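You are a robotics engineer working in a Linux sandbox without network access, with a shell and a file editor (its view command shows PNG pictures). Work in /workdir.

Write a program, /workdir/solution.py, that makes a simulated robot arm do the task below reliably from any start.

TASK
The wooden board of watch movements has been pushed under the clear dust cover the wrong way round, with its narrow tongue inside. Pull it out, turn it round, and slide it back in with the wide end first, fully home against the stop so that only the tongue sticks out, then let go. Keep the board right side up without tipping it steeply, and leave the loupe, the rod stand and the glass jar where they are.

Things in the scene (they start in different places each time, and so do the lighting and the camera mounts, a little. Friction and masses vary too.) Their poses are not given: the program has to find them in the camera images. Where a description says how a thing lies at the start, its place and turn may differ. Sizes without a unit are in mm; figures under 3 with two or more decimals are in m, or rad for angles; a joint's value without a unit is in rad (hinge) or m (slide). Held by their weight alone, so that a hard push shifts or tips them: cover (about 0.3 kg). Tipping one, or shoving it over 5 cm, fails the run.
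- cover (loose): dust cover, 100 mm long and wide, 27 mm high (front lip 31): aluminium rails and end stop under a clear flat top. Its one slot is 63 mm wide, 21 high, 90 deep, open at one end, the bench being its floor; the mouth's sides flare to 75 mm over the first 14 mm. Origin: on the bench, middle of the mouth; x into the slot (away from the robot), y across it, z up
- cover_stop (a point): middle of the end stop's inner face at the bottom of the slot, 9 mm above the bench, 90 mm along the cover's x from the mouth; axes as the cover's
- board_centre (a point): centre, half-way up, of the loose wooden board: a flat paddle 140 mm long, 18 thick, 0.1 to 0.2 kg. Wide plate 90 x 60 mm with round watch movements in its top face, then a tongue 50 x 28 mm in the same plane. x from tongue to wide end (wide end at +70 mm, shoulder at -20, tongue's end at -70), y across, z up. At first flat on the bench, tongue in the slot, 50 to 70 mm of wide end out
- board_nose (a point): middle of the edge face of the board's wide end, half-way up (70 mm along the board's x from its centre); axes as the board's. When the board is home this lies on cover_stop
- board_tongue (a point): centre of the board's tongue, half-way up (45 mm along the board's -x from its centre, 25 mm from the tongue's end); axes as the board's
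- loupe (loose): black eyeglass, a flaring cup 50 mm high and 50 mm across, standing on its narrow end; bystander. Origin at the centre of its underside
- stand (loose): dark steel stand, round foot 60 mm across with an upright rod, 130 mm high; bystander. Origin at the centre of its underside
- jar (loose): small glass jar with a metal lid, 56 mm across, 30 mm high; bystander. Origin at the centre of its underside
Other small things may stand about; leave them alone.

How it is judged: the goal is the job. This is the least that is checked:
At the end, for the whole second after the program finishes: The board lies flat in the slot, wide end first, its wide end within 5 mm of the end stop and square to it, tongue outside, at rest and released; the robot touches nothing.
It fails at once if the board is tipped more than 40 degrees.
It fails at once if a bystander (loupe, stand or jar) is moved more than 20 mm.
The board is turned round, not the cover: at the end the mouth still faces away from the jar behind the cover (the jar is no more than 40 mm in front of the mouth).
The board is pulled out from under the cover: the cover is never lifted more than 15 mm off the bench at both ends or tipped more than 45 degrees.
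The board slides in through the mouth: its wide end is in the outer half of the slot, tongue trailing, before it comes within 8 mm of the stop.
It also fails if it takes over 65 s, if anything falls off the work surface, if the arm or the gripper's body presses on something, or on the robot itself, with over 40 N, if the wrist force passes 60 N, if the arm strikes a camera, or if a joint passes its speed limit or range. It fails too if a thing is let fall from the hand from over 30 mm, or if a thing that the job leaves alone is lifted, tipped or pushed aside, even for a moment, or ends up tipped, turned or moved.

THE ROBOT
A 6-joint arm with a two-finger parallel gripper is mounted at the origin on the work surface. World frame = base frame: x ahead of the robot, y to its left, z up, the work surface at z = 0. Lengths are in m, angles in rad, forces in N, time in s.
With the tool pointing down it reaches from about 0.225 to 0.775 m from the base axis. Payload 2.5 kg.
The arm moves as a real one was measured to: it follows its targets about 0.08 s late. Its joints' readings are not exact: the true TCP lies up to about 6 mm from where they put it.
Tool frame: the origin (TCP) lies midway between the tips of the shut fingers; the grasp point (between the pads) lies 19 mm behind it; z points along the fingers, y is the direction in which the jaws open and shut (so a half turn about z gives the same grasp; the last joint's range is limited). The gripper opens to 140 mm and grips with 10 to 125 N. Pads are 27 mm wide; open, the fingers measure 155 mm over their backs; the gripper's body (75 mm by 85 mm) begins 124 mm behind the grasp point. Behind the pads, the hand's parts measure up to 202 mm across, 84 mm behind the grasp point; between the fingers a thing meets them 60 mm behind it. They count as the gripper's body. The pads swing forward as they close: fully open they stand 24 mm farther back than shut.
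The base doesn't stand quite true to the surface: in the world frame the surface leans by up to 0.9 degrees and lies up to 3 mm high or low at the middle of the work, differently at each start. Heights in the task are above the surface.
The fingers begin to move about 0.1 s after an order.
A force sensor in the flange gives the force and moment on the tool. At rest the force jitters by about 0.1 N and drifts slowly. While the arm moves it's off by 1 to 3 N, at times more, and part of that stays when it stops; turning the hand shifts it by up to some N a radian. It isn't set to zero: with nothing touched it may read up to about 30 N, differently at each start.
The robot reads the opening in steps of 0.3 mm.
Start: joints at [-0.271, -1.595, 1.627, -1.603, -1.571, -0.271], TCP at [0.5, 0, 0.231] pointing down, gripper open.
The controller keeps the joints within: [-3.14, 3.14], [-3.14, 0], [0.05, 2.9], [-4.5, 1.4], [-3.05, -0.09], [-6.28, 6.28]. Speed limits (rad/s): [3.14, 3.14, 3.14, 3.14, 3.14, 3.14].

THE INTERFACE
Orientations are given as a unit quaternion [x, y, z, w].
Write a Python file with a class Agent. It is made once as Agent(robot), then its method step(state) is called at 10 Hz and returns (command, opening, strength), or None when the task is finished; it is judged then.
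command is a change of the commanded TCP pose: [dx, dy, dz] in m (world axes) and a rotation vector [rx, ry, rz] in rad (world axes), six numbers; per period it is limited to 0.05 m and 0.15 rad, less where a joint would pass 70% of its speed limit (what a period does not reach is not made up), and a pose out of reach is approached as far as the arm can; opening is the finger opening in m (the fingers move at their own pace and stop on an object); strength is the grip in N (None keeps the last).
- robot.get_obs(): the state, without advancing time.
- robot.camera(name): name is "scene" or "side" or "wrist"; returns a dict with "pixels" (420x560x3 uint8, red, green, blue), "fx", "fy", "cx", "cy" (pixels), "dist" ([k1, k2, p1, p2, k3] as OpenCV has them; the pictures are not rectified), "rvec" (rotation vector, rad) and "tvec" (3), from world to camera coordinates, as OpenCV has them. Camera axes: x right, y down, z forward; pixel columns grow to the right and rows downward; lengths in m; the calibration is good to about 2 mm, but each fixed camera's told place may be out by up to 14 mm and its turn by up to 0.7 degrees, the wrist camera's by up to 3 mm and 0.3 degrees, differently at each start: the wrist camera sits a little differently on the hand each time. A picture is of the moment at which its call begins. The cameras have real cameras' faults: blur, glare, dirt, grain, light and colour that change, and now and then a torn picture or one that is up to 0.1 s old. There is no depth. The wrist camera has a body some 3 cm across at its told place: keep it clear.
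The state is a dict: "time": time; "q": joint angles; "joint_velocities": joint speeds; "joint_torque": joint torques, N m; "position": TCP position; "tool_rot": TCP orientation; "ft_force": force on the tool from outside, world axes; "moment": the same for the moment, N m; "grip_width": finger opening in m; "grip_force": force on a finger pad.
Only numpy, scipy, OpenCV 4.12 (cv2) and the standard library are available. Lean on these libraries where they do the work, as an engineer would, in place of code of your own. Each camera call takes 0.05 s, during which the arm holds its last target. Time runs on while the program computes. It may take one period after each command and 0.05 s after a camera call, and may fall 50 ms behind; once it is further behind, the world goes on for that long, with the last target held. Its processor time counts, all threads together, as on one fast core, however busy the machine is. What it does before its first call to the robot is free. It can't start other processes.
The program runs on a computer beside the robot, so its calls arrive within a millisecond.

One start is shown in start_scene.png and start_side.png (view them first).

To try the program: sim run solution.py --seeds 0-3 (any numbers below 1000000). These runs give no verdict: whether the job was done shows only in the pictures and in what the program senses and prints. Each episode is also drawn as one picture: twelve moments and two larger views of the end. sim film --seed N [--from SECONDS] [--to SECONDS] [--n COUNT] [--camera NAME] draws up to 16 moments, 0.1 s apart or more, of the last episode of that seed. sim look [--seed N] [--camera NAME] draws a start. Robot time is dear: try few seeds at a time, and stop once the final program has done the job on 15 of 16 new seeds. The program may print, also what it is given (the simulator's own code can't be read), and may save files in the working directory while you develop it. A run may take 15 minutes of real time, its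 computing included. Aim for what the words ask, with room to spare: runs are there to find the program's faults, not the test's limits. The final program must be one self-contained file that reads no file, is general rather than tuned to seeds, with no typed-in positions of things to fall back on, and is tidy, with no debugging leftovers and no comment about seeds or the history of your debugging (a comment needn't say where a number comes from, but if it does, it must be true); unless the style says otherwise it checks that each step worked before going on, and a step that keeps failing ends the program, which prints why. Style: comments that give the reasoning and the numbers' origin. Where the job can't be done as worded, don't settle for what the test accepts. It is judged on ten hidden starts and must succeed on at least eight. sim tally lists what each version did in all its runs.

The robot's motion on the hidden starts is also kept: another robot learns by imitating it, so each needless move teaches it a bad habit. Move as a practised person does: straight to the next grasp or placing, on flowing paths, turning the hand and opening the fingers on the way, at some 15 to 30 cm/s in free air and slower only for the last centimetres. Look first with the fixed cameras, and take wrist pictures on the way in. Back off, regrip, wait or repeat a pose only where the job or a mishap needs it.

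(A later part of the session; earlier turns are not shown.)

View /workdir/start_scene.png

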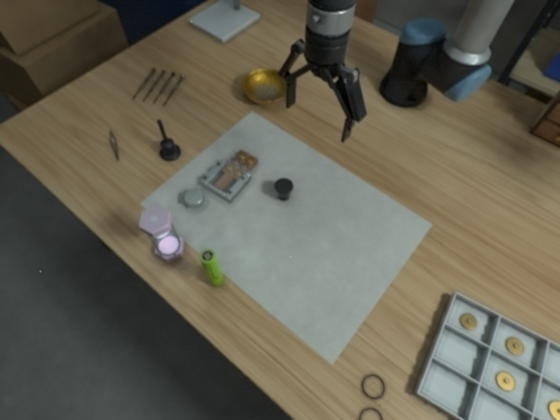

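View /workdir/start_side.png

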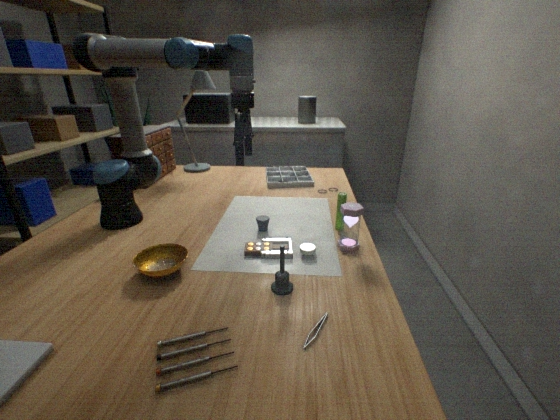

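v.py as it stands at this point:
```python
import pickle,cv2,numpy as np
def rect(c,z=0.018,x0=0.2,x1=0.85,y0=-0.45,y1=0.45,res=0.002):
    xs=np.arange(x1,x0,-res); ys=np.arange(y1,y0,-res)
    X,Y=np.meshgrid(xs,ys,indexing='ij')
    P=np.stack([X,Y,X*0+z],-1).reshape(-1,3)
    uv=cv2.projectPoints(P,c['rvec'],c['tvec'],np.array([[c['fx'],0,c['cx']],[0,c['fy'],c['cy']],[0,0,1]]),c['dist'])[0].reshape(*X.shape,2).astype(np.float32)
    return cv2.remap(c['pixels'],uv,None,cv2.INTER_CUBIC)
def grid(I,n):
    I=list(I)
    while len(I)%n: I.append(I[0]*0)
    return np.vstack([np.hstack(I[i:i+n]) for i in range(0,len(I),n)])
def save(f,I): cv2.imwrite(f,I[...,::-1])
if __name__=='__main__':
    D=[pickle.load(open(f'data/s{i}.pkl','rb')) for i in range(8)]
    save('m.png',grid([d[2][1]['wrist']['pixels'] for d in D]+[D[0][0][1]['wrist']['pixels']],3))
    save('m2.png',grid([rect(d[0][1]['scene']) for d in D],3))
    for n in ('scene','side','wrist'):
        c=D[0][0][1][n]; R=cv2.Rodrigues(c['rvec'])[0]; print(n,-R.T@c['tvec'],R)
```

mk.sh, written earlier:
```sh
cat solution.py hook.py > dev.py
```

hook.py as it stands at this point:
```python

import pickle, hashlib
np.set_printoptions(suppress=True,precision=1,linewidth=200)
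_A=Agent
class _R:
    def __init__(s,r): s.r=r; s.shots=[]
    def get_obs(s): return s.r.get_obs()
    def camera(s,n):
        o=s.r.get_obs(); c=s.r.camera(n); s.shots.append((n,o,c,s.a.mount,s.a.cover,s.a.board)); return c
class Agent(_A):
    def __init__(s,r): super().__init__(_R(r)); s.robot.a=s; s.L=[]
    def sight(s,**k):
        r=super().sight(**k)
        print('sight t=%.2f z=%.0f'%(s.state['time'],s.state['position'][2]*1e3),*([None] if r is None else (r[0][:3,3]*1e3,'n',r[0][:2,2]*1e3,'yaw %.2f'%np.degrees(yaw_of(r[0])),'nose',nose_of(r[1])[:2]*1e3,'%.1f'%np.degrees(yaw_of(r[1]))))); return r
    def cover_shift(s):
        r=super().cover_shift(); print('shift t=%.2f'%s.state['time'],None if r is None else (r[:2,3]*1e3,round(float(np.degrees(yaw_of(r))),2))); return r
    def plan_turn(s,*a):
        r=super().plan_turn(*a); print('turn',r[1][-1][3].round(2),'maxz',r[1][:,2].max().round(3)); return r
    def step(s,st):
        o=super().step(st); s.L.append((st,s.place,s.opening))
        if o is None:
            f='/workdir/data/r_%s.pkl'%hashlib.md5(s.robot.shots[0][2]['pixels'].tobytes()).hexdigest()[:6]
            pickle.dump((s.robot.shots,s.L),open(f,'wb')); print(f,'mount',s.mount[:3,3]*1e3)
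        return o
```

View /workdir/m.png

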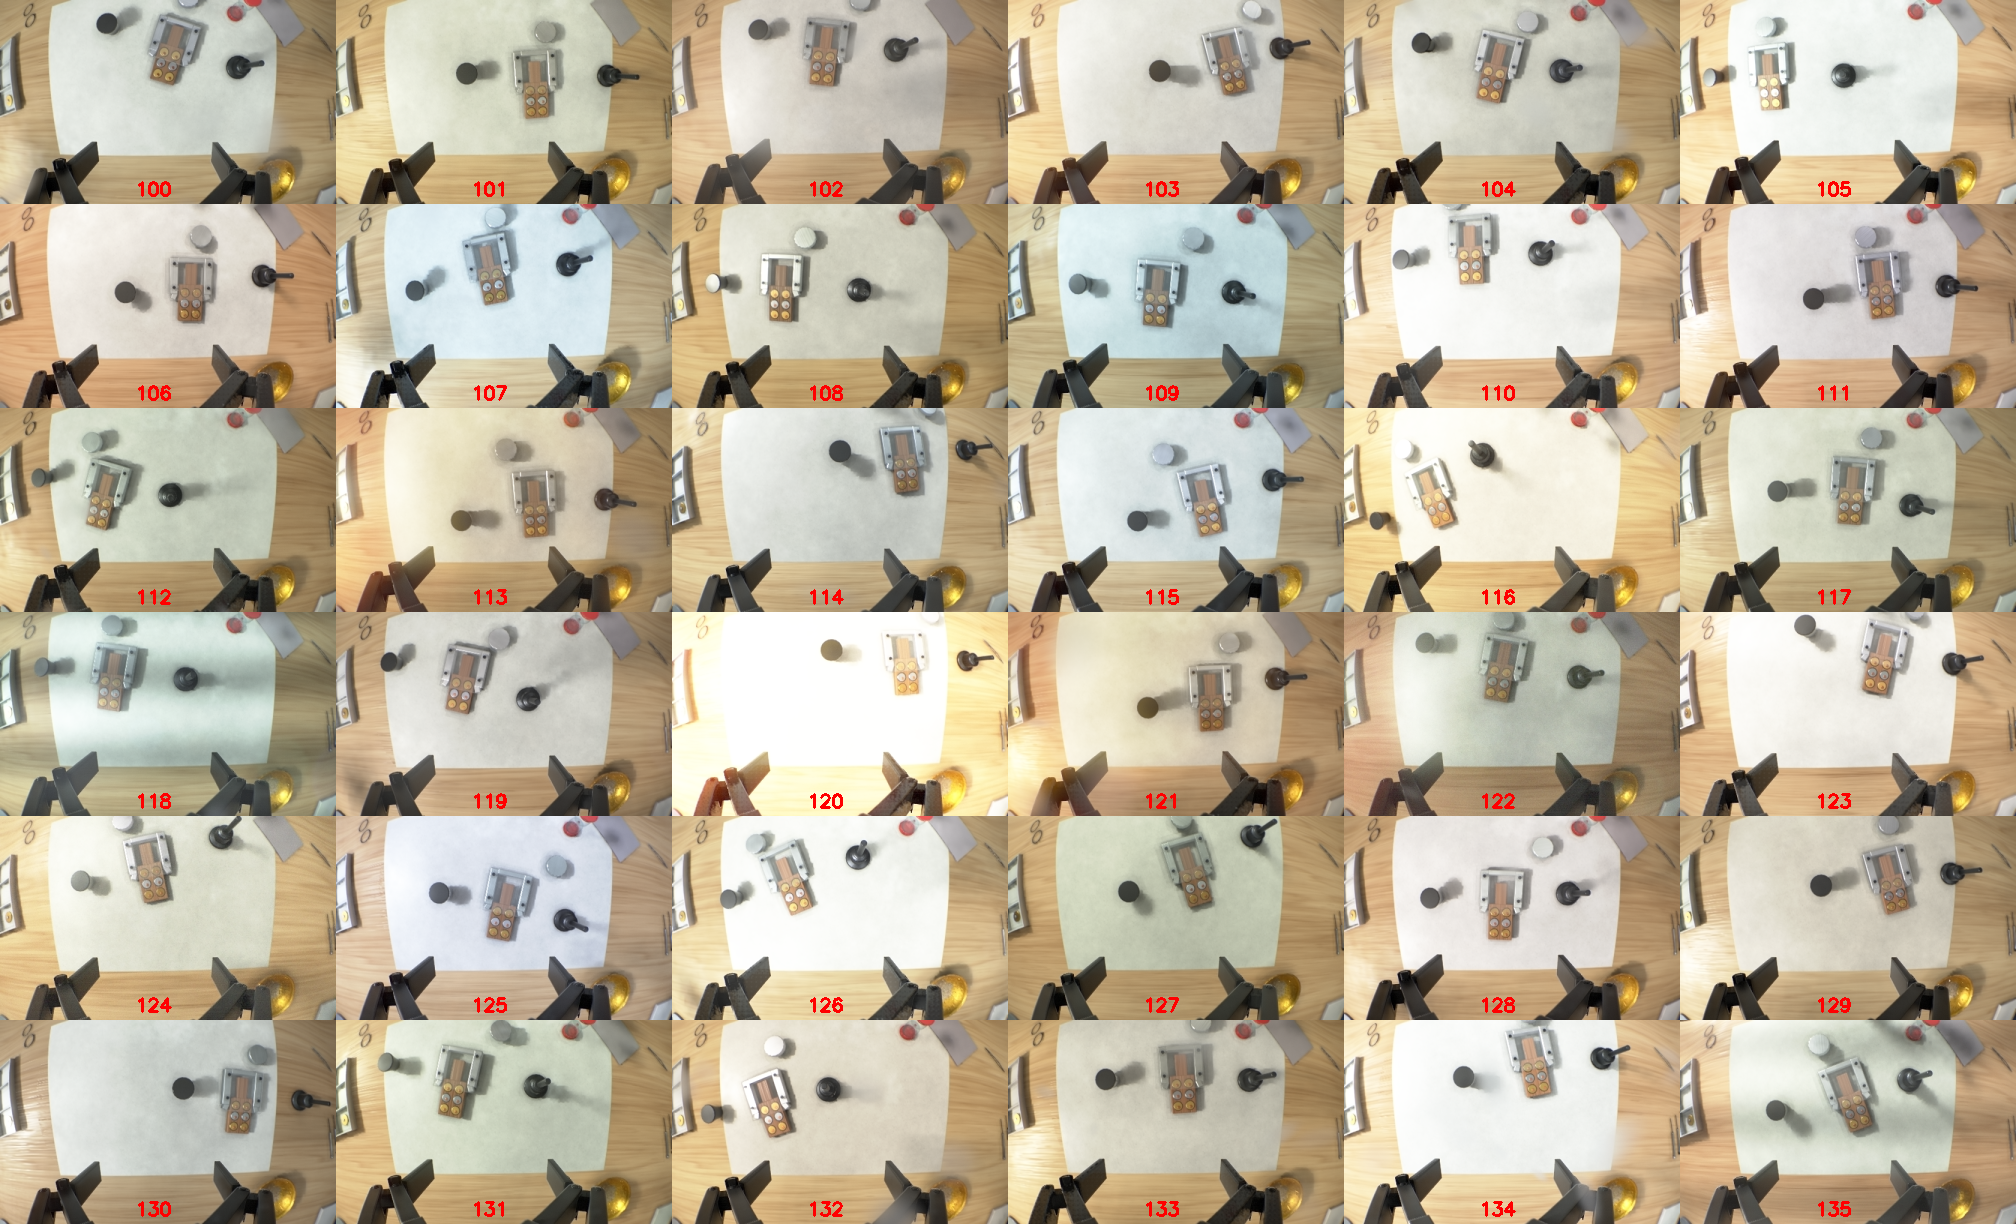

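```bash
cd /workdir; sed -i "s/^        if o is None:/        if o is None:\n            s.robot.camera('scene')/" hook.py; sh mk.sh; for s in 120 130 112 110; do sim run dev.py --seeds $s; done | tee o.txt
python3 - <<'E'
from v import *; import re
I=[]
for f in re.findall(r'/workdir/data/r_\w+.pkl',open('o.txt').read()):
    S,L=pickle.load(open(f,'rb')); a,b=S[0][2]['pixels'],S[-1][2]['pixels']; g=lambda x:x.mean(2)/x.mean()*110
    I+=[np.clip(np.dstack([g(a),g(b),g(b)]),0,255).astype('u1'),S[5][2]['pixels'],S[-2][2]['pixels']]
    print(max(np.linalg.norm(s['ft_force']-L[0][0]['ft_force']) for s,_,_ in L))
save('m.png',grid(I,3))
E
```

View /workdir/m.png

```text
seed 120: ran (10.45 s)
  peaks (forces smoothed over 0.04 s; joint_speed as a share of its limit): {'wrist_N': 8.57, 'joint_speed': 0.45}
  printed:
    sight t=1.25 z=128 [ 639.  -184.6    1.7] n [4.6 2.7] yaw 6.97 nose [-59.5   1. ] 179.8
    sight t=1.50 z=78 [ 637.9 -184.9    1.2] n [4.5 9.7] yaw 7.06 nose [-59.4   1.1] 179.8
    sight t=2.25 z=3 [ 636.9 -184.7    1.7] n [4.4 9.6] yaw 7.02 nose [-59.   -0.5] -179.9
    turn 3.14 maxz 0.013
    shift t=3.10 (array([-0.5,  1. ]), 0.05)
    sight t=9.05 z=92 [ 636.6 -184.4    1.5] n [3.4 6.7] yaw 7.00 nose [90.   0.7] 0.0
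    The board is home: seen -0.0 mm from the stop and 0.0 degrees off square
    /workdir/data/r_80ca85.pkl mount [ 0.6 -1.   0.6]
seed 120 drawn, picture: /workdir/pics/film_22_120.png
1 run
seed 130: ran (10.35 s)
  peaks (forces smoothed over 0.04 s; joint_speed as a share of its limit): {'wrist_N': 8.85, 'joint_speed': 0.46}
  printed:
    sight t=1.15 z=135 [ 559.7 -198.7    4.8] n [-11.8  -1.6] yaw -3.00 nose [-56.5   0.6] 180.0
    sight t=1.40 z=84 [ 558.7 -198.5    4.6] n [-11.   -3.8] yaw -2.98 nose [-56.5   0.6] 179.9
    sight t=2.15 z=7 [ 557.8 -198.2    4.9] n [-11.1  -3.8] yaw -2.89 nose [-56.1   0.1] 179.8
    turn 3.14 maxz 0.014
    shift t=3.00 (array([-0.5,  1. ]), 0.06)
    sight t=8.95 z=94 [ 558.1 -197.7    5.1] n [-6.2 -3.1] yaw -3.01 nose [90.   0.5] 0.1
    The board is home: seen 0.0 mm from the stop and 0.1 degrees off square
    /workdir/data/r_81f8b6.pkl mount [-1.3  3.2  1.3]
seed 130 drawn, picture: /workdir/pics/film_23_130.png
1 run
seed 112: ran (10.35 s)
  peaks (forces smoothed over 0.04 s; joint_speed as a share of its limit): {'wrist_N': 8.74, 'joint_speed': 0.46}
  printed:
    sight t=1.05 z=145 [556.3 153.5  -0.5] n [-18.2   0. ] yaw -18.45 nose [-68.7   0.8] 179.8
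    sight t=1.40 z=71 [555.9 153.5  -0.7] n [-16.1  -3.2] yaw -18.46 nose [-68.6   0.8] 179.7
    sight t=2.15 z=1 [555.4 153.2  -0.5] n [-16.1  -3.1] yaw -18.50 nose [-68.    1.2] 179.6
    turn 3.14 maxz 0.014
    shift t=2.90 (array([-0.7,  0.9]), 0.31)
    sight t=8.95 z=89 [556.1 154.2  -0.8] n [-15.5   3.8] yaw -18.68 nose [89.8  1.9] -0.0
    The board is home: seen 0.2 mm from the stop and -0.0 degrees off square
    /workdir/data/r_3e8fde.pkl mount [ 0.6  2.3 -0.1]
seed 112 drawn, picture: /workdir/pics/film_24_112.png
1 run
seed 110: ran (10.25 s)
  peaks (forces smoothed over 0.04 s; joint_speed as a share of its limit): {'wrist_N': 9.5, 'joint_speed': 0.45}
  printed:
    sight t=1.05 z=135 [655.8  80.6   5.5] n [-16.4  -4.4] yaw 1.00 nose [-65.7   0.8] -179.9
    sight t=1.30 z=83 [655.2  80.2   4.9] n [-15.8  -4.3] yaw 0.97 nose [-65.6   0.8] -179.9
    sight t=2.05 z=7 [654.3  80.1   4.9] n [-15.8  -4.3] yaw 0.95 nose [-65.1   0.2] -179.9
    turn 3.14 maxz 0.014
    shift t=2.80 (array([-0.4,  0.8]), 0.19)
    sight t=8.85 z=94 [654.1  81.1   5.3] n [-14.2  -5.3] yaw 0.78 nose [90.   0.4] 0.0
    The board is home: seen 0.0 mm from the stop and 0.0 degrees off square
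    /workdir/data/r_6453f1.pkl mount [-1.6  0.6 -1. ]
seed 110 drawn, picture: /workdir/pics/film_25_110.png
1 run
8.336275033707587
6.5533146839894885
5.669947797594811
13.240992371632732
```

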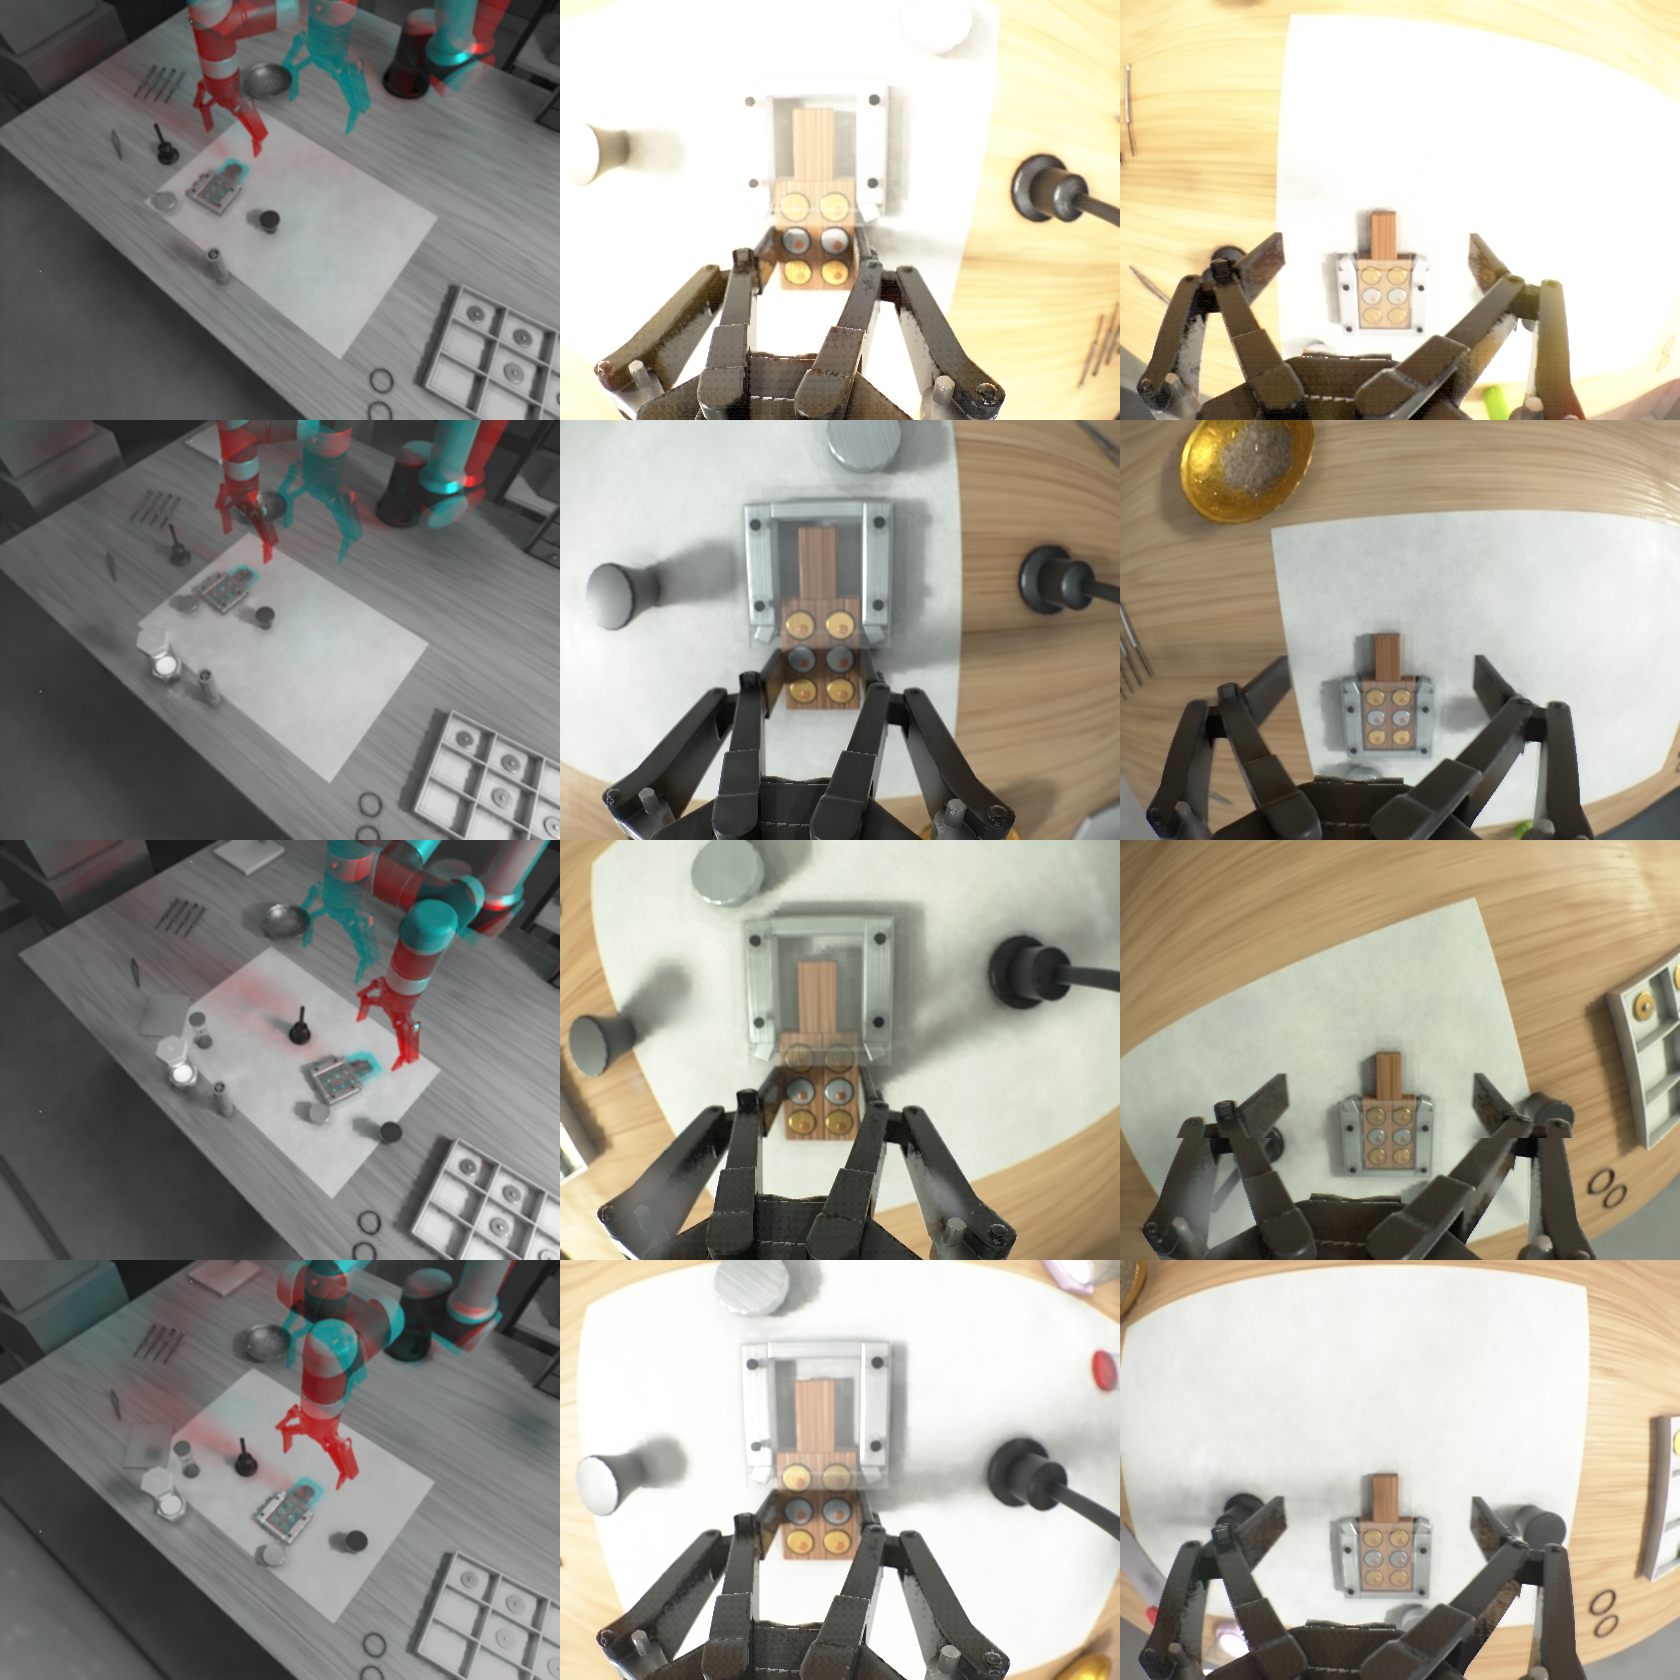

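```bash
cd /workdir; sed -n '1,55p;250,600p' solution.py
```

```text
"""Turn the board of watch movements round and slide it home under its dust cover.

1. Find the board with the scene camera; refine with wrist pictures on the way in.
2. Grip the wide end, then pull out, half turn and set down before the mouth in one move.
3. Draw the fingers back along the board, narrow them behind the tongue and slide it home.
   Pushed, the board stays flat on the leaning bench and can line itself up in the slot;
   clamped in the stiff arm it would press on the bench or steer the light cover aside.
4. Rise, and check in a last picture that it is home.

Units are m, rad, N and s. A "place" is (x, y, z, yaw) of the TCP in the cover's frame:
origin on the bench in the middle of the mouth, x into the slot, z up from the bench.
"""
import cv2
import numpy as np
from scipy.ndimage import convolve1d, gaussian_filter1d, map_coordinates
from scipy.optimize import least_squares
from scipy.signal import find_peaks
from scipy.spatial.transform import Rotation

cv2.setNumThreads(1)  # the time of all threads counts, so more of them gain nothing

# Sizes from the task description.
BOARD_LENGTH, BOARD_THICKNESS = 0.140, 0.018
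PLATE_LENGTH, PLATE_WIDTH, TONGUE_WIDTH = 0.090, 0.060, 0.028
SLOT_DEPTH = 0.090
TYPICAL_OUT = 0.060  # 50 to 70 mm of the wide end stick out at first
PAD_HALF, FULL_OPEN = 0.0135, 0.140

# Marks, triangulated from wrist pictures and checked against the sizes above: the cover's
# four black screws (cover frame) and the dark rims of the six movements (board frame).
SCREWS = np.array([[x, y, 0.0273] for x in (0.030, 0.0851) for y in (-0.041, 0.041)])
RIMS = np.array([[0.026 + x, y, 0.018] for x in (-0.0261, 0, 0.0261) for y in (-0.0145, 0.0145)])
SCREW_RADIUS, RIM_RADIUS = 0.0038, 0.0112

# The hand.
GRIP = 40.0            # twenty times the heaviest board's weight, so it cannot droop in the pads
OPEN_PLATE = 0.082     # 11 mm to spare on each side of the plate
SHUT_PLATE = 0.050     # well under the plate's width, so that the fingers stop on it
OPEN_TONGUE = 0.046    # 9 mm to spare on each side of the tongue
OPEN_PUSH = 0.014      # both pads bear on the 28 mm tongue, far enough apart to keep it square
TIP_HEIGHT = 0.005     # fingertips above the bench, leaving 13 mm of pad on the board's side
LIP_GAP = 0.008        # kept between the mouth and the pads, or the board while it is carried
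CARRY_HEIGHT = 0.012   # enough for the tongue's end to clear the leaning bench in the turn
HIGH_CARRY = 0.065     # over the 50 mm loupe, if neither side has room for the turn
LOOK_HEIGHT = 0.090    # from here the turned hand's camera sees all the screws
FORCE_LIMIT = 30.0     # half the allowed 60 N; the half turn alone shifts the reading by some 10 N
HOME_GAP, HOME_SKEW = 0.003, np.radians(3)  # the task allows 5 mm; the slot's play allows 2.3 deg

# Motion.
PERIOD = 0.1
FAST, SLIDE, SLOW = 0.28, 0.15, 0.05  # in free air; along the slot; at a contact
TURN_RATE = 1.45                      # just under the controller's 0.15 rad a period
BLEND = 0.4                           # time over which corners, starts and stops are rounded
TOOL_DOWN = np.diag([1.0, -1.0, -1.0, 1.0])

    def poses(change):
        return cover @ frame(change[:3], change[3:6]), board @ flat(*change[6:8], 0, change[8])

    def misfit(change):
        new_cover, new_board = poses(change)
        error = view.project(new_cover, np.r_[screws, apply(new_board, rims)]) - pixels
        # The bench is nearly level: 15 mrad of lean weighs as much as 0.15 pixels of noise.
        lean = 1000 * change[3:5] if keep_lean else 10 * new_cover[:2, 2]
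        return np.r_[error.ravel(), lean]

    fit = least_squares(misfit, np.zeros(9), loss="soft_l1", f_scale=0.3, x_scale="jac", max_nfev=30)
    agree = np.linalg.norm(fit.fun[:-2].reshape(-1, 2), axis=1) < 0.8  # a torn picture fails here
    if agree[:len(screws)].sum() < 3 or agree[len(screws):].sum() < 4:
        return None
    return poses(fit.x)


def mount_correction(view, tool):
    """Shift and turn (tool frame) that make up for the wrist camera's mount error, or None.

    The open fingertips are at a known place, as far from the camera as the board will be, so
    where their inner front corners appear takes the stated 3 mm and 0.3 degrees out of the job.
    """
    grey = view.pixels.mean(2)
    offsets = np.arange(-0.007, 0.007, 0.0001)

    def edge(first, last, outward):
        """Distance along `outward` from the line first-last to the dark finger's outline."""
        pixels = view.project(tool, np.linspace(first, last, 7)[:, None] + offsets[:, None] * outward)
        profile = map_coordinates(grey, (pixels[..., 1], pixels[..., 0]), order=1).mean(0)
        rise = gaussian_filter1d(profile, 5, order=1)
        peaks, _ = find_peaks(rise, height=rise.max() / 2)  # any after the first are background
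        return offsets[peaks[0] if len(peaks) else 0]

    half_gap = FULL_OPEN / 2 + 0.0007  # as outlined in pictures; so seen heights match touched ones
    corners, seen, ahead = [], [], np.array([1.0, 0, 0])
    for side in (-1, 1):
        corner = np.array([PAD_HALF, side * half_gap, -tip_setback(FULL_OPEN)])
        inward = np.array([0, -side, 0])
        spot = corner + inward * edge(corner - 0.015 * ahead, corner - 0.006 * ahead, inward)
        spot = spot + ahead * edge(spot - 0.0045 * inward, spot - 0.0015 * inward, ahead)
        corners.append(corner)
        seen.append(spot)
    pixels = view.project(tool, seen)
    fit = least_squares(lambda fix: (view.project(tool @ flat(*fix), corners) - pixels).ravel(),
                        np.zeros(4))
    plausible = np.all(np.abs(fit.x) < (0.006, 0.006, 0.007, 0.015))  # about twice the stated error
    return flat(*fit.x) if plausible else None


def room_to_turn(view, cover, pivot, radius):
    """{+1: left, -1: right}: least distance from the tongue's half circle to anything standing."""
    cell, reach = 0.004, 0.24
    corner = np.array([pivot - reach, -reach, 0])
    plan = cv2.GaussianBlur(view.plan(cover, corner, (2 * reach, 2 * reach), cell), (0, 0), 1)
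    # Bench is grey mat or warmer wood; a thing is far darker than a shadow, or more colourful.
    shade = plan.mean(2)
    tint = plan - shade[..., None]
    dark = shade < np.median(shade) - 0.5
    vivid = np.linalg.norm(tint - np.median(tint, axis=(0, 1)), axis=2) > 0.6
    free = cv2.distanceTransform(np.uint8(~(dark | vivid)), cv2.DIST_L2, 5) * cell
    # The arc's ends are the same either way round, so only its middle tells the sides apart.
    angles = np.radians(np.arange(45, 150, 5))
    room = {}
    for side in (1, -1):
        spots = (reach + radius * np.array([side * np.sin(angles), np.cos(angles)])) / cell
        room[side] = map_coordinates(free, spots, order=1).min()
    return room


# ---------------------------------------------------------------------------- doing

class Agent:
    """The job is a generator that yields one command each period."""

    def __init__(self, robot):
        self.robot = robot
        self.state = None
        self.target = None      # commanded TCP pose
        self.place = None       # the same in the cover's frame
        self.opening = FULL_OPEN
        self.mount = np.eye(4)
        self.cover = None       # in the world
        self.board = None       # in the cover's frame
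        self.scene = None       # the scene picture, and the cover's pose by that camera
        self.free_force = None  # force reading with nothing touched
        self.job = self.run()

    def step(self, state):
        self.state = state
        try:
            return next(self.job, None)
        except Failure as failure:
            print(f"Stopped: {failure}")
            return None

    def run(self):
        self.target = tool_pose(self.state)
        self.free_force = np.array(self.state["ft_force"])
        yield from self.survey()
        yield from self.grasp()
        yield from self.turn_round()
        yield from self.get_behind_tongue()
        yield from self.slide_home()

    # Moving.

    def command(self, pose):
        """The command that takes the target to `pose`, or towards it within the period's limits."""
        shift = pose[:3, 3] - self.target[:3, 3]
        turn = rotvec_of(pose @ np.linalg.inv(self.target))
        share = 1 / max(1, np.linalg.norm(shift) / 0.05, np.linalg.norm(turn) / 0.15)
        self.target[:3, :3] = Rotation.from_rotvec(share * turn).as_matrix() @ self.target[:3, :3]
        self.target[:3, 3] += share * shift
        return share * np.r_[shift, turn], self.opening, GRIP

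    def go(self, place):
        force = np.linalg.norm(self.state["ft_force"] - self.free_force)
        if force > FORCE_LIMIT:
            raise Failure(f"the hand is blocked ({force:.0f} N)")
        self.place = np.array(place)
        return self.command(self.cover @ flat(*place) @ TOOL_DOWN)

    def move(self, *legs):
        for place in route(self.place, legs):
            yield self.go(place)

    def hold(self, periods=1):
        for _ in range(periods):
            yield np.zeros(6), self.opening, GRIP

    def wait_for(self, done, complaint):
        for _ in range(15):
            if done():
                return
            yield from self.hold()
        raise Failure(complaint)

    def place_of(self, pose):
        """A TCP pose as a place, its yaw within a half turn of the commanded one."""
        local = np.linalg.inv(self.cover) @ pose @ TOOL_DOWN
        near = 0.0 if self.place is None else self.place[3]
        return np.r_[local[:3, 3], np.unwrap([near, yaw_of(local)])[1]]

    def actual(self):
        return self.place_of(tool_pose(self.state))

    # Looking.

    def wrist_view(self):
        tool = tool_pose(self.robot.get_obs())
        view = View(self.robot.camera("wrist"))
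        view.extrinsic = view.extrinsic @ tool @ self.mount @ np.linalg.inv(tool)
        return view

    def sight(self, keep_lean=False):
        return locate(self.wrist_view(), self.cover, self.board, keep_lean)

    def believe(self, sighting):
        self.cover, self.board = sighting
        self.place = self.place_of(self.target)

    def insist(self, look, complaint):
        """The result of `look`; a picture may be torn or glared, so wait and retake it if need be."""
        for _ in range(6):
            result = look()
            if result is not None:
                return result
            yield from self.hold()
        raise Failure(complaint)

    def cover_shift(self):
        """How the cover has moved in its own frame, or None if no screw is seen."""
        known, found = find_marks(self.wrist_view(), self.cover, COVER_MARKS)
        if len(known) == 0:
            return None
        before, after = ((points[-1] - points[0])[:2] @ (1, 1j) for points in (known, found))
        turn = np.angle(after / before) if len(known) > 1 else 0.0
        return flat(*found.mean(0), turn) @ frame(-known.mean(0))

    # The steps of the job.

    def survey(self):
        """Before moving: find the board, true up the wrist camera, and get a first fix with it."""
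        def look_over_bench():
            view = View(self.robot.camera("scene"))
            board = find_board(view, (0.56, 0.0), (0.22, 0.42))  # what the arm can work on
            return None if board is None else (view, board)

        def true_up():
            """Correct the mount; done when a picture shows the fingertips within 1 mm of true."""
            view = self.wrist_view()
            rest = mount_correction(view, tool_pose(self.state))
            if rest is not None and np.linalg.norm(rest[:3, 3]) < 0.001:
                self.mount = self.mount @ rest
                return view
            self.mount = np.eye(4) if rest is None else self.mount @ rest
            return None

        view, board = yield from self.insist(look_over_bench, "the board is not to be seen")
        self.board = flat(BOARD_LENGTH / 2 - TYPICAL_OUT, 0, 0, np.pi)
        self.scene = view, board @ np.linalg.inv(self.board)
        view = true_up() or (yield from self.insist(true_up, "cannot make out the fingertips"))

        # The scene camera's stated errors add up to 30 mm on the bench.
        nearer = find_board(view, board[:2, 3], (0.039, 0.039))
        cover = (board if nearer is None else nearer) @ np.linalg.inv(self.board)
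        self.believe(locate(view, cover, self.board) or (cover, self.board))

    def approach(self):
        """Swoop onto the wide end, as near the mouth, and so the board's balance, as the pads fit."""
        goal = np.array([-LIP_GAP - PAD_HALF, 0, TIP_HEIGHT - tip_setback(PLATE_WIDTH), 0])
        above = goal + (0, 0, 0.015, 0)
        # A Bezier arc that has made over 80% of its way across before it sinks below the top
        # of the 130 mm stand, and that ends straight down.
        bend = np.array([*goal[:2], 0.87 * self.place[2], 0])
        arc = [((1 - u) ** 2 * self.place + 2 * u * (1 - u) * bend + u ** 2 * above, FAST)
               for u in np.linspace(0.1, 1, 10)]
        self.opening = OPEN_PLATE
        heights, latest = [0.13, 0.07], None  # two pictures, the last still well above the cover
        for place in route(self.place, arc + [(goal, 2 * SLOW)]):
            if heights and self.place[2] < heights[0]:
                heights.pop(0)
                sighting = self.sight()
                # An old picture, taken higher up, puts the bench too low. The first fix, from
                # afar, is good to some 4 mm in height, and a near one to 2 mm.
                floor = latest[0][2, 3] - 0.002 if latest else self.cover[2, 3] - 0.004
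                if sighting and sighting[0][2, 3] > floor:
                    latest = sighting
                if not heights and not latest:
                    yield from self.hold(3)
                    self.believe((yield from self.insist(self.sight, "cannot make out the cover")))
                    yield from self.move((goal + (0, 0, 0.035, 0), SLIDE), (goal, 2 * SLOW))
                    return
            if latest:  # ease over to the new fix, so that the path has no kink
                rest = np.linalg.inv(self.cover) @ latest[0]
                self.cover = self.cover @ frame(0.6 * rest[:3, 3], 0.6 * rotvec_of(rest))
                self.board = latest[1]
            if self.place[2] < goal[2] + 0.001:  # the arm catches up while the fingers get going
                self.opening = SHUT_PLATE
            yield self.go(place)

    def holding(self):
        return abs(self.state["grip_width"] - PLATE_WIDTH) < 0.004 and self.state["grip_force"] > GRIP / 4

    def grasp(self):
        for _ in range(3):
            yield from self.approach()
            self.opening = SHUT_PLATE
            yield from self.wait_for(lambda: self.state["grip_force"] > GRIP / 4
                                     or self.state["grip_width"] < self.opening + 0.002,
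                                     "the fingers do not close")
            if self.holding():
                # At rest and at its nearest: the best fix to put the board back by. Should
                # glare spoil it, the one from the way in is good to about a millimetre.
                # The lean is kept, since a new one would tilt the held board in the slot.
                self.believe(self.sight(keep_lean=True) or self.sight(keep_lean=True)
                             or (self.cover, self.board))
                return
            self.opening = OPEN_PLATE
            yield from self.hold(2)
            yield from self.move(((*self.place[:2], LOOK_HEIGHT, 0), FAST))
            yield from self.hold(2)
            self.believe((yield from self.insist(self.sight, "cannot make out the cover")))
        raise Failure("the fingers keep missing the board")

    def plan_turn(self, grip, height):
        """Route from the slot to the turned board's resting place, and the x at which it turns.

        `grip` is the distance from the pads to the nose, `height` the TCP's with the board down.
        """
        tail = BOARD_LENGTH - grip
        pivot = min(-tail - LIP_GAP - 0.002, self.place[0])  # 2 mm for the tongue's corners
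        room = room_to_turn(*self.scene, pivot, tail)
        side = max(room, key=room.get)
        carry = height + (CARRY_HEIGHT if room[side] > 0.010 else HIGH_CARRY)
        rest = -grip - LIP_GAP
        return pivot, route(self.place, [
            # Rise into the middle of the slot's 3 mm of headroom, to rub neither bench nor top.
            ((max(self.place[0] - 0.010, pivot), 0, height + 0.001, 0), SLIDE),
            ((pivot, 0, height + 0.0015, 0), SLIDE),
            ((pivot, 0, carry, side * np.pi / 4), FAST),
            # Come forward again only once the tongue has passed the things beside the cover.
            ((pivot, 0, carry, side * np.pi / 2), FAST),
            ((rest - 0.016, 0, carry, side * 0.85 * np.pi), FAST),
            ((rest, 0, height + 0.005, side * np.pi), FAST),
            # Half a millimetre short of where it was taken up, as the bench is very stiff.
            ((rest, 0, height + 0.0005, side * np.pi), SLOW)])

    def turn_round(self):
        """Pull the board out, turn it, and set it down with its nose just before the mouth."""
        def stayed(shift):
            return shift is not None and np.linalg.norm(shift[:2, 3]) < 0.003

        grip, height = self.place[0] - nose_of(self.board)[0], self.place[2]
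        for _ in range(4):
            pivot, places = self.plan_turn(grip, height)
            checked = False
            for count, place in enumerate(places, 1):
                # Before the turn takes hold, see that the cover has not come along.
                if not checked and self.place[0] < pivot + 0.015:
                    checked = stayed(self.cover_shift()) or stayed(self.cover_shift())
                    if not checked:
                        break
                if not self.holding():
                    raise Failure("the board has slipped from the fingers")
                if count == len(places):  # the board is down by the time the fingers respond
                    self.opening = OPEN_PLATE
                yield self.go(place)
            else:
                self.board = flat(self.place[0] + grip - BOARD_LENGTH / 2, 0)
                return
            yield from self.hold(2)
            shift = yield from self.insist(self.cover_shift, "lost sight of the cover in the pull")
            self.believe((self.cover @ shift, self.board))
        raise Failure("the cover keeps coming along with the board")

    def behind_tongue(self):
        """The place from which the push starts, 6 mm clear of the tongue's end."""
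        x, y, _ = apply(self.board, (-BOARD_LENGTH / 2 - PAD_HALF - 0.006, 0, 0))
        return np.array([x, y, TIP_HEIGHT + 0.002, np.copysign(np.pi, self.place[3])])

    def get_behind_tongue(self):
        """Let go, and draw the fingers back along the board, narrowing them as the board narrows."""
        self.opening = OPEN_PLATE
        yield from self.wait_for(lambda: self.state["grip_width"] > PLATE_WIDTH + 0.002,
                                 "the fingers do not let go")
        shoulder = nose_of(self.board)[0] - PLATE_LENGTH
        goal = self.behind_tongue()
        for place in route(self.place, [(goal, FAST)]):
            if self.actual()[0] < shoulder - PAD_HALF:
                self.opening = OPEN_TONGUE
            if self.place[0] < goal[0] + 0.002:  # the arm catches up while the fingers get going
                self.opening = OPEN_PUSH
            yield self.go(place)

    def slide_home(self):
        """Push the board to the stop, lift the hand clear and look; push again if it is short."""
        # The cover slides at about the force sensor's error, so the stop cannot be felt. Go by
        # the fix instead, and only 0.5 mm beyond it, since the jar may stand close behind.
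        end = SLOT_DEPTH - BOARD_LENGTH - PAD_HALF + 0.0005
        for tries_left in (2, 1, 0):
            self.opening = OPEN_PUSH
            yield from self.wait_for(lambda: self.state["grip_width"] < TONGUE_WIDTH - 0.003,
                                     "the fingers do not close behind the tongue")
            start, _, height, yaw = self.behind_tongue()
            touch = min(start + 0.008, end)
            push = route(self.place, [((touch, 0, height, yaw), SLOW),
                                      ((max(end - 0.010, touch), 0, height, yaw), SLIDE),
                                      ((end, 0, height, yaw), SLOW)])
            for place in push:
```

```bash
cd /workdir; python3 - <<'E'
s=open('solution.py').read()
def rep(a,b):
    global s; assert s.count(a)==1,a; s=s.replace(a,b)
rep('''            board = find_board(view, (0.56, 0.0), (0.22, 0.42))  # what the arm can work on
''','''            area = (0.56, 0.0), (0.22, 0.42)  # middle and half size of what the arm can work on
            board = find_board(view, *area)
            if board is None:  # glare or dirt may hide it from one camera
                board = find_board(self.wrist_view(), *area)
''')
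rep("  # a torn picture fails here","  # pixels; ten times the noise")
rep("weighs as much as 0.15 pixels of noise","weighs as much as 0.15 pixels of misfit")
rep('''            push = route(self.place, [((touch, 0, height, yaw), SLOW),
                                      ((max(end - 0.010, touch), 0, height, yaw), SLIDE),
                                      ((end, 0, height, yaw), SLOW)])
            for place in push:
                yield self.go(place)
''','''            yield from self.move(((touch, 0, height, yaw), SLOW),
                                 ((max(end - 0.010, touch), 0, height, yaw), SLIDE),
                                 ((end, 0, height, yaw), SLOW))
''')
open('solution.py','w').write(s)
E
sim run solution.py --seeds 2000-2007 | tee f1.txt | grep -v 'printed:'
```

```text
seed 2000: ran (10.05 s)
  peaks (forces smoothed over 0.04 s; joint_speed as a share of its limit): {'wrist_N': 8.12, 'joint_speed': 0.45}
    The board is home: seen 0.2 mm from the stop and 0.1 degrees off square
seed 2001: ran (10.0 s)
  peaks (forces smoothed over 0.04 s; joint_speed as a share of its limit): {'wrist_N': 9.18, 'joint_speed': 0.48}
    The board is home: seen 0.2 mm from the stop and 0.1 degrees off square
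seed 2002: ran (10.4 s)
  peaks (forces smoothed over 0.04 s; joint_speed as a share of its limit): {'wrist_N': 9.07, 'joint_speed': 0.45}
    The board is home: seen 0.1 mm from the stop and 0.2 degrees off square
seed 2003: ran (10.1 s)
  peaks (forces smoothed over 0.04 s; joint_speed as a share of its limit): {'wrist_N': 8.94, 'joint_speed': 0.45}
    The board is home: seen -0.3 mm from the stop and 0.2 degrees off square
seed 2004: ran (10.0 s)
  peaks (forces smoothed over 0.04 s; joint_speed as a share of its limit): {'wrist_N': 9.81, 'joint_speed': 0.45}
    The board is home: seen 0.1 mm from the stop and 0.1 degrees off square
seed 2005: ran (9.9 s)
  peaks (forces smoothed over 0.04 s; joint_speed as a share of its limit): {'wrist_N': 8.79, 'joint_speed': 0.46}
    The board is home: seen -0.4 mm from the stop and 0.0 degrees off square
seed 2006: ran (10.1 s)
  peaks (forces smoothed over 0.04 s; joint_speed as a share of its limit): {'wrist_N': 9.48, 'joint_speed': 0.45}
    The board is home: seen -0.2 mm from the stop and 0.3 degrees off square
seed 2007: ran (10.1 s)
  peaks (forces smoothed over 0.04 s; joint_speed as a share of its limit): {'wrist_N': 9.59, 'joint_speed': 0.47}
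    The board is home: seen -0.1 mm from the stop and 0.2 degrees off square
seed 2000 drawn, picture: /workdir/pics/film_33_2000.png
seed 2001 drawn, picture: /workdir/pics/film_33_2001.png
seed 2002 drawn, picture: /workdir/pics/film_33_2002.png
seed 2003 drawn, picture: /workdir/pics/film_33_2003.png
seed 2004 drawn, picture: /workdir/pics/film_33_2004.png
seed 2005 drawn, picture: /workdir/pics/film_33_2005.png
seed 2006 drawn, picture: /workdir/pics/film_33_2006.png
seed 2007 drawn, picture: /workdir/pics/film_33_2007.png
8 run
```

```bash
cd /workdir; sim run solution.py --seeds 2008-2015 | tee f2.txt | grep -v 'printed:\|drawn'; sim tally | tail -4; python3 - <<'E'
from v import *; import re
I=[]
for f in re.findall(r'/workdir/pics/\S+png',open('f1.txt').read()+open('f2.txt').read()):
    i=cv2.imread(f); z=lambda x:cv2.resize(x,(330,210),interpolation=cv2.INTER_CUBIC)
    t=np.hstack([z(i[50:190,50:270]),z(i[500:640,950:1170]),cv2.resize(i[875:1015,220:360],(210,210),interpolation=cv2.INTER_CUBIC)])
    cv2.putText(t,f[-8:-4],(3,203),0,.6,(0,255,255),2); I.append(t)
cv2.imwrite('m.png',grid(I,2))
E
```

View /workdir/m.png

```text
seed 2008: ran (10.3 s)
  peaks (forces smoothed over 0.04 s; joint_speed as a share of its limit): {'wrist_N': 7.38, 'joint_speed': 0.46}
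    The board is home: seen -0.0 mm from the stop and 0.1 degrees off square
seed 2009: ran (10.16 s, 0.06 s of it while the program computed)
  peaks (forces smoothed over 0.04 s; joint_speed as a share of its limit): {'wrist_N': 8.23, 'joint_speed': 0.45}
    The board is home: seen -0.2 mm from the stop and 0.1 degrees off square
seed 2010: ran (10.1 s)
  peaks (forces smoothed over 0.04 s; joint_speed as a share of its limit): {'wrist_N': 9.28, 'joint_speed': 0.46}
    The board is home: seen -0.2 mm from the stop and 0.1 degrees off square
seed 2011: ran (10.1 s)
  peaks (forces smoothed over 0.04 s; joint_speed as a share of its limit): {'wrist_N': 8.3, 'joint_speed': 0.45}
    The board is home: seen 0.1 mm from the stop and 0.0 degrees off square
seed 2012: ran (10.4 s)
  peaks (forces smoothed over 0.04 s; joint_speed as a share of its limit): {'wrist_N': 9.12, 'joint_speed': 0.48}
    The board is home: seen 0.1 mm from the stop and -0.1 degrees off square
seed 2013: ran (10.2 s)
  peaks (forces smoothed over 0.04 s; joint_speed as a share of its limit): {'wrist_N': 8.83, 'joint_speed': 0.46}
    The board is home: seen -0.3 mm from the stop and 0.1 degrees off square
seed 2014: ran (10.0 s)
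  peaks (forces smoothed over 0.04 s; joint_speed as a share of its limit): {'wrist_N': 10.0, 'joint_speed': 0.46}
    The board is home: seen -0.1 mm from the stop and 0.1 degrees off square
seed 2015: ran (10.0 s)
  peaks (forces smoothed over 0.04 s; joint_speed as a share of its limit): {'wrist_N': 10.36, 'joint_speed': 0.47}
    The board is home: seen -0.7 mm from the stop and -0.0 degrees off square
8 run
version 5, dev.py: 6 runs, on seeds 1-6; peak wrist force 10 N, highest fall 0 mm, largest shift of a thing to be left alone 0 mm
version 6, fault.py: 1 runs, on seeds 7; peak wrist force 9 N, highest fall 0 mm, largest shift of a thing to be left alone 0 mm
version 7, dev.py: 4 runs, on seeds 110,112,120,130; peak wrist force 10 N, highest fall 0 mm, largest shift of a thing to be left alone 0 mm
version 8, solution.py as it stands: 16 runs, on seeds 2000-2015; peak wrist force 10 N, highest fall 0 mm, largest shift of a thing to be left alone 0 mm
```

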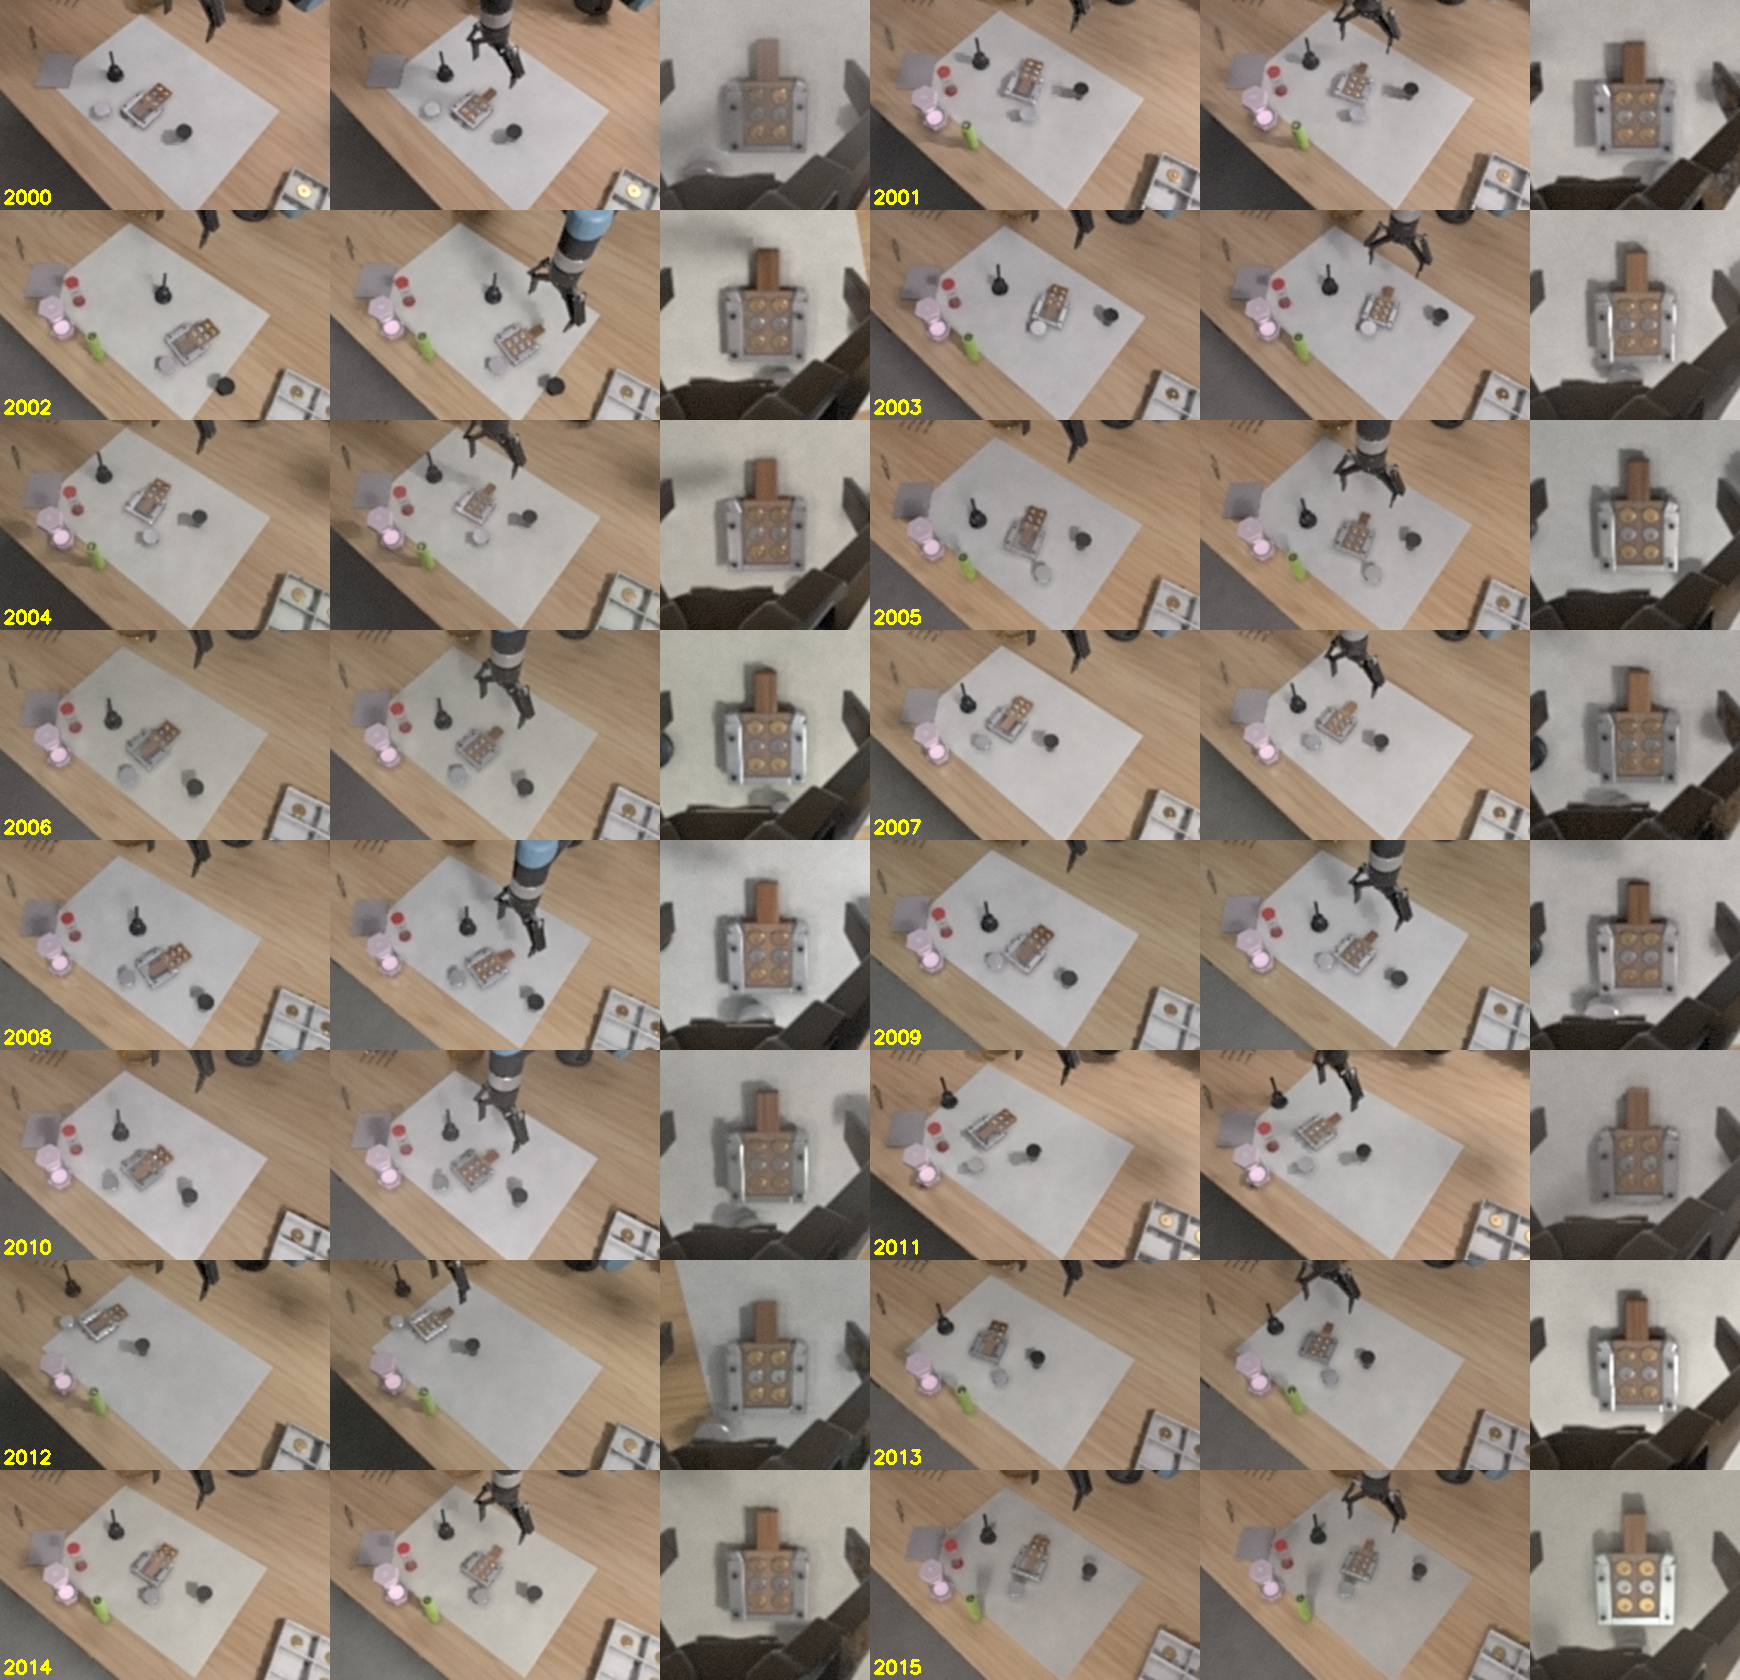

